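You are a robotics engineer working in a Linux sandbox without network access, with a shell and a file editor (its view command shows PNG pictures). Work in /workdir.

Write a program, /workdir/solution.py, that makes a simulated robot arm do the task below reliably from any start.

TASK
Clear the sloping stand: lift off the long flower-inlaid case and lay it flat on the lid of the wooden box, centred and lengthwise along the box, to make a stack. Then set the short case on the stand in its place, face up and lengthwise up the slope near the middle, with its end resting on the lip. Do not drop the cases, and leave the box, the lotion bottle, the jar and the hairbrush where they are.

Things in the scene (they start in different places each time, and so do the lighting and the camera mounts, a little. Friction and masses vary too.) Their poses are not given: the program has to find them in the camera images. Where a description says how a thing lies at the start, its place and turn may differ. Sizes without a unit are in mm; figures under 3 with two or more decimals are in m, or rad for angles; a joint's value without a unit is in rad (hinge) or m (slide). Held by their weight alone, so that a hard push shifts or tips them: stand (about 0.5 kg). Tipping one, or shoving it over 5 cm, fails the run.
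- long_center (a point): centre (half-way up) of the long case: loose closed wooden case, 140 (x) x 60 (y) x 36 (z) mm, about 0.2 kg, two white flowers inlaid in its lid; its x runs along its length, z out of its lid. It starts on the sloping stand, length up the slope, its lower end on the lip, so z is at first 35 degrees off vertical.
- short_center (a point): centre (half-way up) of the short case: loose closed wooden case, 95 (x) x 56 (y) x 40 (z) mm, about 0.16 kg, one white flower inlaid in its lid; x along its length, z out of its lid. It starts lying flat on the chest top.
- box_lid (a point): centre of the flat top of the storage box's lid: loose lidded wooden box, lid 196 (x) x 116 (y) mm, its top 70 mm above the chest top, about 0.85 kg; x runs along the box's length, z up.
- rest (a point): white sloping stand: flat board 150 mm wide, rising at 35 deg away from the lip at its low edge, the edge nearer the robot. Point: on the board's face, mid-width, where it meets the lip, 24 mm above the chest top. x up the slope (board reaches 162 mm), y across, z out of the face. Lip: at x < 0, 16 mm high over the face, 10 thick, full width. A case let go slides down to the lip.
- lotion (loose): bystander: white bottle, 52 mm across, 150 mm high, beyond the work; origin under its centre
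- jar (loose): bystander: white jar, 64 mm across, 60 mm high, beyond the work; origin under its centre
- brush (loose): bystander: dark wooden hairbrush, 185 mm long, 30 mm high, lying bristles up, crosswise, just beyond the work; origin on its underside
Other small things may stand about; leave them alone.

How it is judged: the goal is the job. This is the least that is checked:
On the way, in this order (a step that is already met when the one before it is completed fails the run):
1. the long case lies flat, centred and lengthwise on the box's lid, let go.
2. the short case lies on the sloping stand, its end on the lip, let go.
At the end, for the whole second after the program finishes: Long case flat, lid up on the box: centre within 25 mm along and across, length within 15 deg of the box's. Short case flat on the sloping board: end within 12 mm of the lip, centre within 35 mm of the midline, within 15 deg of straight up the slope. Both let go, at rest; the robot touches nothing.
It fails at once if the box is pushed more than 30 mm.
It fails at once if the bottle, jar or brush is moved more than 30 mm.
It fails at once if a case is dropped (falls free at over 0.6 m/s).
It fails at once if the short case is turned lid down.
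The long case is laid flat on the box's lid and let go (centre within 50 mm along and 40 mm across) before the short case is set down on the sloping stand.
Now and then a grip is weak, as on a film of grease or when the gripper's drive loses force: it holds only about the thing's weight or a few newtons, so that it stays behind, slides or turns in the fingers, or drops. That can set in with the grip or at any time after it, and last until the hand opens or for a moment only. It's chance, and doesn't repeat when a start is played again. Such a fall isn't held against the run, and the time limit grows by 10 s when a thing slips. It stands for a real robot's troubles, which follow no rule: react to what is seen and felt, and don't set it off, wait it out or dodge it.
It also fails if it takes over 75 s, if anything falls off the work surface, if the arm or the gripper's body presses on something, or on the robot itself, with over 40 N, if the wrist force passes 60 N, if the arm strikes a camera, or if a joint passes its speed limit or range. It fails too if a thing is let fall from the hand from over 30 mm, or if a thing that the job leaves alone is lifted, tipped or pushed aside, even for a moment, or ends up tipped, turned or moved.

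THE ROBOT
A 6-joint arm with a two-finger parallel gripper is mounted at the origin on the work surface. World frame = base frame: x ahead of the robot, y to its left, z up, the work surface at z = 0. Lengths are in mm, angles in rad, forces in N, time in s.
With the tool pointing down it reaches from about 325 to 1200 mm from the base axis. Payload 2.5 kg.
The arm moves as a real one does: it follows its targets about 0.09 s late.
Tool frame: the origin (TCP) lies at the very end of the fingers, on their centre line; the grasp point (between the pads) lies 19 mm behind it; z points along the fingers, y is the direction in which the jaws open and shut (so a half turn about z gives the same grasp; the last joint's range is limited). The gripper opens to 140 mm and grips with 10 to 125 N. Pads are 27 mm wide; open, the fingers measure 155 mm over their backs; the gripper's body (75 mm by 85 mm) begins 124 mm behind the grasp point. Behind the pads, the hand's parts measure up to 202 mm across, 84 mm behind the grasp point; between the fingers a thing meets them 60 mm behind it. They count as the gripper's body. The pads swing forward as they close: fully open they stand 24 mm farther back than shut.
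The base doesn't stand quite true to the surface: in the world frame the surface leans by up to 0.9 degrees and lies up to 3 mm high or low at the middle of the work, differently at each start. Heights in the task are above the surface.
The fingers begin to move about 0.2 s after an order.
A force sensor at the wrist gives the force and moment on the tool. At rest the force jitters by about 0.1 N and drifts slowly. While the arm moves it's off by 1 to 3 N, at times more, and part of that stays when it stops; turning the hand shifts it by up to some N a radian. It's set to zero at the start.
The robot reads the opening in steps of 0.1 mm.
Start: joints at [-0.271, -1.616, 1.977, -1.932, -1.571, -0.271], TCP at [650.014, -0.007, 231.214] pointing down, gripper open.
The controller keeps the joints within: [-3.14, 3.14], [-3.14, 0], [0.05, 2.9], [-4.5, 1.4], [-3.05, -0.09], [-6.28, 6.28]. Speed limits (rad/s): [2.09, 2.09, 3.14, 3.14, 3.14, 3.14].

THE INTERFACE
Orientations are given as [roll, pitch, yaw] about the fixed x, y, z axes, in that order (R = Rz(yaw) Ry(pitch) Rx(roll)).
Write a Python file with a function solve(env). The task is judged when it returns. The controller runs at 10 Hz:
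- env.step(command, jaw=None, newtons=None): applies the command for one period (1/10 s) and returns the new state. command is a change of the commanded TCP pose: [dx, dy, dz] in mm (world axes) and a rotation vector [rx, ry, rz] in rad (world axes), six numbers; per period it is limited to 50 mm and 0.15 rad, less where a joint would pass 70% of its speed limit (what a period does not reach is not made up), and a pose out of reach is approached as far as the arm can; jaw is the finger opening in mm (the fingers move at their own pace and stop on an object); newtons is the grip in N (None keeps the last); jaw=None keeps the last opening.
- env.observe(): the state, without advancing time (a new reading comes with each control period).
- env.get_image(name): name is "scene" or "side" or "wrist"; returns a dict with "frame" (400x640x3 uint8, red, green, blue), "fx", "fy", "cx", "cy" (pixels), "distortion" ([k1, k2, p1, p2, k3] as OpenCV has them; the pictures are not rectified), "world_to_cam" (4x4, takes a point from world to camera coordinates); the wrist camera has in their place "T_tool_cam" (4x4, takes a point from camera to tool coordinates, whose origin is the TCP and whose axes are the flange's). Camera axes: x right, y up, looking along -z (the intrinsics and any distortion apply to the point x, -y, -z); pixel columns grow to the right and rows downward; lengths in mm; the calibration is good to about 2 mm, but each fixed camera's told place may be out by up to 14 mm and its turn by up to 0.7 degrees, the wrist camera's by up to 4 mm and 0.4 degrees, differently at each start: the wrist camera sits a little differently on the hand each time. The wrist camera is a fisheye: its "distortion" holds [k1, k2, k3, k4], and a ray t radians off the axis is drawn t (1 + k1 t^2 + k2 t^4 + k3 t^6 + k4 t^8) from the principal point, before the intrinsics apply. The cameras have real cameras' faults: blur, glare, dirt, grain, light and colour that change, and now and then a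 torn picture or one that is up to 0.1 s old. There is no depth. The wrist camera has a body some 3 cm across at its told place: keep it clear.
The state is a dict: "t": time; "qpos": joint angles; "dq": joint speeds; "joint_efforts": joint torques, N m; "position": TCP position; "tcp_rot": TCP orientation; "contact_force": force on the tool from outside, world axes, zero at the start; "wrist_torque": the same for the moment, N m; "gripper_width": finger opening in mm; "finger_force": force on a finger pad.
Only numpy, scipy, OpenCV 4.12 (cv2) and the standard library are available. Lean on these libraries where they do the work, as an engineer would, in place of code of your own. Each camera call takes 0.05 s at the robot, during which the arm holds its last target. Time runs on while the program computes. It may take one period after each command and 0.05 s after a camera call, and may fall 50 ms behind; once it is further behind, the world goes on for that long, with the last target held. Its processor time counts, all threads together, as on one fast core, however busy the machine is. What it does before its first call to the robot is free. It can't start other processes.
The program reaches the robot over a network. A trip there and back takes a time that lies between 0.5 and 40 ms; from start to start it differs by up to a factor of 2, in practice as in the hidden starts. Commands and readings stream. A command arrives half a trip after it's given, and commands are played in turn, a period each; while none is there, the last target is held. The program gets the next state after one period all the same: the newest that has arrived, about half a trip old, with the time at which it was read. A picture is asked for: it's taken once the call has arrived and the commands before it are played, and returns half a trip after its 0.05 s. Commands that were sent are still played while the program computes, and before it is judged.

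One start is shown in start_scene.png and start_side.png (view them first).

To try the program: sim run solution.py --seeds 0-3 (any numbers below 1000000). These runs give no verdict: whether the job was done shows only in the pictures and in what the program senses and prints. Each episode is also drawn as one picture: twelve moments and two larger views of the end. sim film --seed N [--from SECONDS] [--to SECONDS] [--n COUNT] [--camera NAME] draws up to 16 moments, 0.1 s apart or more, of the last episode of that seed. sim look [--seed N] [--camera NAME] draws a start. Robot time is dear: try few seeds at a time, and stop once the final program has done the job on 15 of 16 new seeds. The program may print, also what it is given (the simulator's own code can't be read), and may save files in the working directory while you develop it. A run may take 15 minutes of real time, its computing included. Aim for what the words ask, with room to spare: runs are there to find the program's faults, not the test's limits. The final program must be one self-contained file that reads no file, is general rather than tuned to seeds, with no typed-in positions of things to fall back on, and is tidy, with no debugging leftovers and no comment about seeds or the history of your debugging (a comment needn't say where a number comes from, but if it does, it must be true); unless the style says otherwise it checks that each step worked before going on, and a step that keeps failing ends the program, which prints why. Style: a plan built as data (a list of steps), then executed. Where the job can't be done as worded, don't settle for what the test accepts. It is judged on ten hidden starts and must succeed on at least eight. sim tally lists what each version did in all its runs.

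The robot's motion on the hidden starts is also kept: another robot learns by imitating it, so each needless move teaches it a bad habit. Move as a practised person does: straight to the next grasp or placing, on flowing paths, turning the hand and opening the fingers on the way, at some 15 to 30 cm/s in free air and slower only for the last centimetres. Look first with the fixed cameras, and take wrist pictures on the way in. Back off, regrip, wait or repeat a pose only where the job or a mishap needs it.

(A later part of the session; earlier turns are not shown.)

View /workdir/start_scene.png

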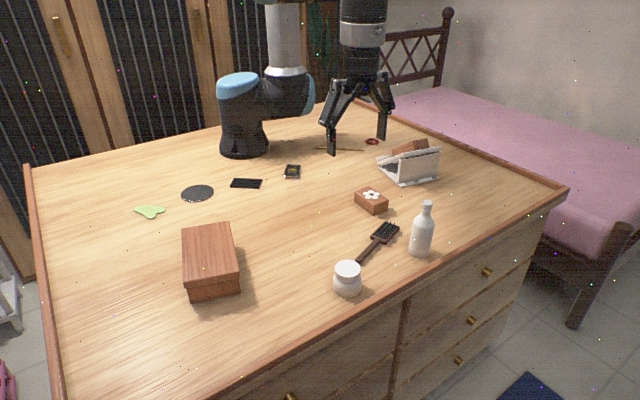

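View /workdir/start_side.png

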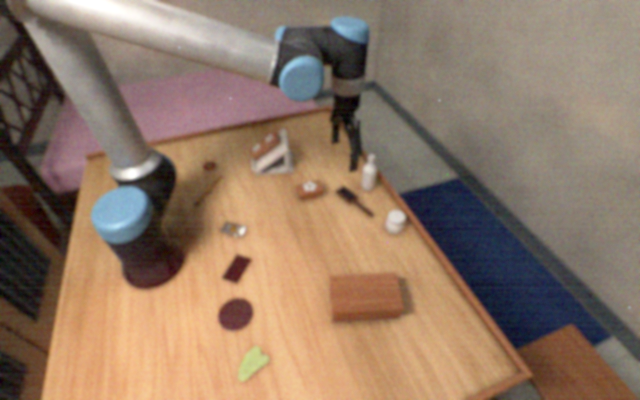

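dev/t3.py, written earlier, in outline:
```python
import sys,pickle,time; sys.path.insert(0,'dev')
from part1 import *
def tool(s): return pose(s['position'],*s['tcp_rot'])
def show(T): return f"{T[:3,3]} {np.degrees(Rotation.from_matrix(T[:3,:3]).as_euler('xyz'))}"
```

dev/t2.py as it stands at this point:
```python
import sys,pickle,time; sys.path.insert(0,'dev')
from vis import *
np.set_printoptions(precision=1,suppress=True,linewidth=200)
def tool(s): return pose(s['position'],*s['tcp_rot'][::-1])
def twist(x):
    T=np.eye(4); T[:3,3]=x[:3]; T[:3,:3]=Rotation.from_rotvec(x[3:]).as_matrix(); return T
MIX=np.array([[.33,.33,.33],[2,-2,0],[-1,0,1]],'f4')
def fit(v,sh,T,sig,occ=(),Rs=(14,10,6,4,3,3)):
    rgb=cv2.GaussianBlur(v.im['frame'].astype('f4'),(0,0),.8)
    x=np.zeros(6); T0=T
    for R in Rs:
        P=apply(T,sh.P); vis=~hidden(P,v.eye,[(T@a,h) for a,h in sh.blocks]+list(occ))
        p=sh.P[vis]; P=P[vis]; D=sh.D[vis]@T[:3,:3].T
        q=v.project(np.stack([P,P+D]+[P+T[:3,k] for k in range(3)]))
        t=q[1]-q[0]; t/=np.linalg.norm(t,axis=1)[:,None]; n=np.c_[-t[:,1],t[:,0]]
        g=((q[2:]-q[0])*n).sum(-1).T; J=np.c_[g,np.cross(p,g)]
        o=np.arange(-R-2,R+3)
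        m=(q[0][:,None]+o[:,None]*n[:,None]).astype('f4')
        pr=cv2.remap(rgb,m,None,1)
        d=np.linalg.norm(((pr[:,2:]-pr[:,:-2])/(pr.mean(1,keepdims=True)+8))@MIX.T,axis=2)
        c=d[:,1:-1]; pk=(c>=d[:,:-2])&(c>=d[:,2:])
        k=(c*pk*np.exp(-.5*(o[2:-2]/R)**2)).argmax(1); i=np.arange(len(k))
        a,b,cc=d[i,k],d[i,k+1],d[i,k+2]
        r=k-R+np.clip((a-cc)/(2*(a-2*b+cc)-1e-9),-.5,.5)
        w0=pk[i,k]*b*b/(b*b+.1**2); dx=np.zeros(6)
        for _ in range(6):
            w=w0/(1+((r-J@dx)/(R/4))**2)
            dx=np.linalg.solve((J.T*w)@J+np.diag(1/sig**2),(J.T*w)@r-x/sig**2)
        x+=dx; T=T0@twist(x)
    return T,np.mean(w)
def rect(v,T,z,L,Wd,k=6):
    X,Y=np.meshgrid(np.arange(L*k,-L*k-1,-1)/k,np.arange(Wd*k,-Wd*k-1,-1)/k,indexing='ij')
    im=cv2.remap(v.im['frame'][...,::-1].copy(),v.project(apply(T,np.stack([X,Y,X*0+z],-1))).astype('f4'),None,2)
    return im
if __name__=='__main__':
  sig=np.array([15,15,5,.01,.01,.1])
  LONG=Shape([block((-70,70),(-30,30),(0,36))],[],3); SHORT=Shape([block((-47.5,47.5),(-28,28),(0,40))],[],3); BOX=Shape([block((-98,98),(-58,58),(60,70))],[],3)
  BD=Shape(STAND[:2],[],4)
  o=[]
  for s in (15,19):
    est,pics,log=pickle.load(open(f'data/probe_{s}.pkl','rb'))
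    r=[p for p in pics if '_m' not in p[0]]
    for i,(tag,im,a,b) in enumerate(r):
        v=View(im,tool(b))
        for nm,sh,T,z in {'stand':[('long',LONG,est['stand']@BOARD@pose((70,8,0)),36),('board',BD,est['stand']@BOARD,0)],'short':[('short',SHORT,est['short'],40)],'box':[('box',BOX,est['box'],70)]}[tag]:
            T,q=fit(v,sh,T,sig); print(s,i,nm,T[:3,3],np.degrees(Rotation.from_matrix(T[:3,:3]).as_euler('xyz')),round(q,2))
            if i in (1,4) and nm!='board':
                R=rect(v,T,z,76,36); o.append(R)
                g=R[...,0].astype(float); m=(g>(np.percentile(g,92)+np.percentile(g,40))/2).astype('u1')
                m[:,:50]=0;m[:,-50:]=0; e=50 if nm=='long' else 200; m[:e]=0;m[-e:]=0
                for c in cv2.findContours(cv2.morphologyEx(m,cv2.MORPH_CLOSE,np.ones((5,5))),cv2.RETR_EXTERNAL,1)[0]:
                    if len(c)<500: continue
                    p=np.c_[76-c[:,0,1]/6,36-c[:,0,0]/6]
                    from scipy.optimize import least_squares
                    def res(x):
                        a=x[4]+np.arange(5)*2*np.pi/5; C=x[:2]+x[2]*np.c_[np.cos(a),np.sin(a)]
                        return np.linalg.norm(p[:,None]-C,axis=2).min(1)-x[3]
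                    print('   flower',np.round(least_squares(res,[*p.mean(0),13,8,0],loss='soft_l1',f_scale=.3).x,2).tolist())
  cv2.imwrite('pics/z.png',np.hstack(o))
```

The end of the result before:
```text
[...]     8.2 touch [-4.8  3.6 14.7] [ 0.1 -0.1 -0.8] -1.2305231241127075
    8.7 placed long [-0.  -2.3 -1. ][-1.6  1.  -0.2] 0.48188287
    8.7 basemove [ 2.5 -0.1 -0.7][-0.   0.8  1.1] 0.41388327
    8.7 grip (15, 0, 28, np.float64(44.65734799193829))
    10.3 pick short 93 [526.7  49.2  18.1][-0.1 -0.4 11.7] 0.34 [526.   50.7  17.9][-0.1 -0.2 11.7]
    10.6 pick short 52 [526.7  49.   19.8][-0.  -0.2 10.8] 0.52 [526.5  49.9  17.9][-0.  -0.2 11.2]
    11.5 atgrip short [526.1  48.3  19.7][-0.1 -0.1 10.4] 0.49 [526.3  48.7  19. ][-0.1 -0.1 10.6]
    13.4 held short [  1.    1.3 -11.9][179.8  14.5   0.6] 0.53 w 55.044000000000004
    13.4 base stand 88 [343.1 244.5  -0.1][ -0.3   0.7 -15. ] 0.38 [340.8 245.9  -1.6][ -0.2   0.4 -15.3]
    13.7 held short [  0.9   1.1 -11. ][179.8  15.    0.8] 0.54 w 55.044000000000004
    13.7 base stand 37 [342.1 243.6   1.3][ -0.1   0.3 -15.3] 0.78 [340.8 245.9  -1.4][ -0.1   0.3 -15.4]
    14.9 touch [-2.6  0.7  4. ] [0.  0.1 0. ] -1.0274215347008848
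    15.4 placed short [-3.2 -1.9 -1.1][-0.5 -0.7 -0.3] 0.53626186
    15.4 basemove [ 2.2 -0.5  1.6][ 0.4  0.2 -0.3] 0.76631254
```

```bash
cd /workdir; cat > dev/t6.py <<'E'
import sys; sys.path.insert(0,'dev')
from t3 import *
exec(open('dev/part2.py').read())
class Replay:
    def __init__(s,L): s.L=[e for e in L if e[0]!='obs']; s.i=0; s.st=L[0][1]
    def observe(s):
        if s.i<len(s.L) and s.L[s.i][0]=='img': return s.L[s.i][1]
        return s.st
    def step(s,*a,**k):
        if s.i<len(s.L) and s.L[s.i][0]=='step': s.st=s.L[s.i][1]; s.i+=1
        return s.st
    def get_image(s,n):
        while s.L[s.i][0]!='img': s.i+=1
        s.i+=1; return s.L[s.i-1][3]
LOG=lambda *a:None
rec=[]
old=Thing.track
def tr(self,view,blocks=(),ends=(0,)):
    T0,c0=self.T.copy(),self.cov.copy(); r=old(self,view,blocks,ends); rec.append((seed,[k for k in SHAPES if SHAPES[k] is self.shape][0],view,blocks,T0,c0,self.seen.copy(),self.T.copy())); return r
Thing.track=tr
for seed in (0,2,3,5,8,11,16,19):
    solve(Replay(pickle.load(open(f'data/run_{seed}.pkl','rb'))))
pickle.dump([(a,b,c.__dict__,*r) for a,b,c,*r in rec],open('data/rec.pkl','wb'))
o=[]
for sd,nm,v,bl,T0,c0,S,T in rec:
    if nm=='box' and sd in (2,3,8,11):
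        img=cv2.resize((255*(v.rgb[:,110:430,::-1]/np.percentile(v.rgb,99))**.8).clip(0,255).astype('u1'),None,fx=1.7,fy=1.7,interpolation=2)
        draw(img,v,SHAPES['box'],S,(0,255,0),1.7,bl,(110,0)); o.append(img[:520])
cv2.imwrite('pics/z.png',np.vstack([np.hstack(o[i:i+3]) for i in range(0,12,3)]))
E
export OMP_NUM_THREADS=1 OPENBLAS_NUM_THREADS=1; python3 dev/t6.py
```

View /workdir/pics/z.png

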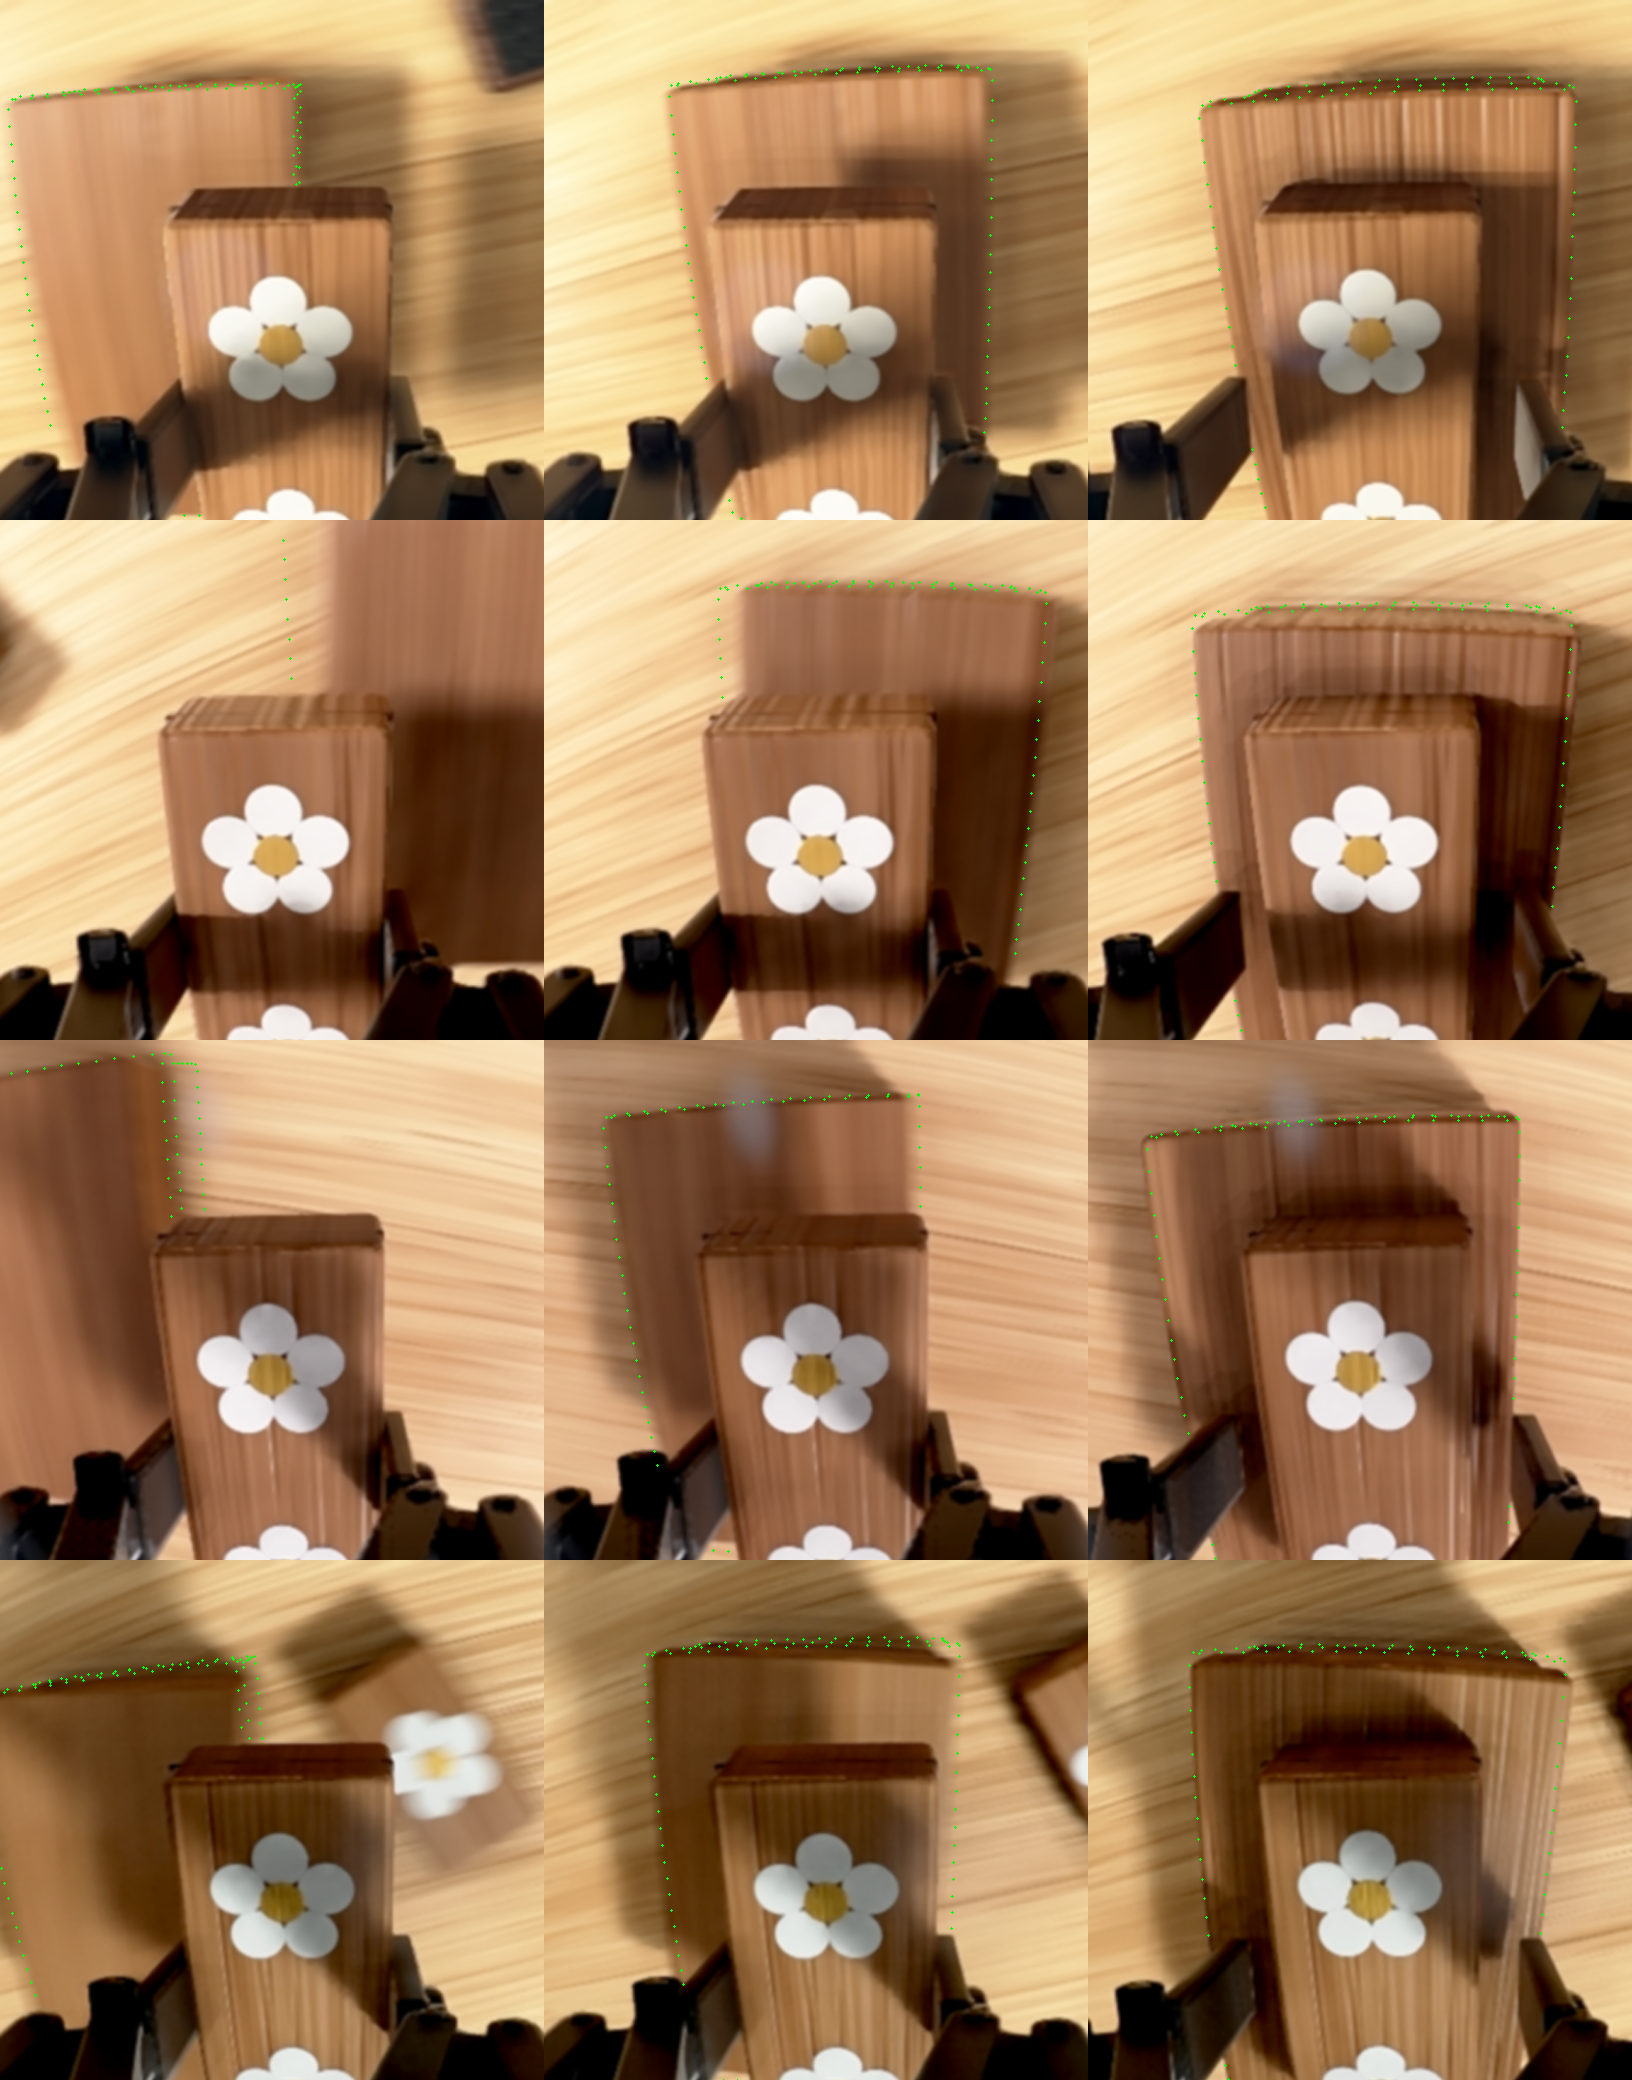

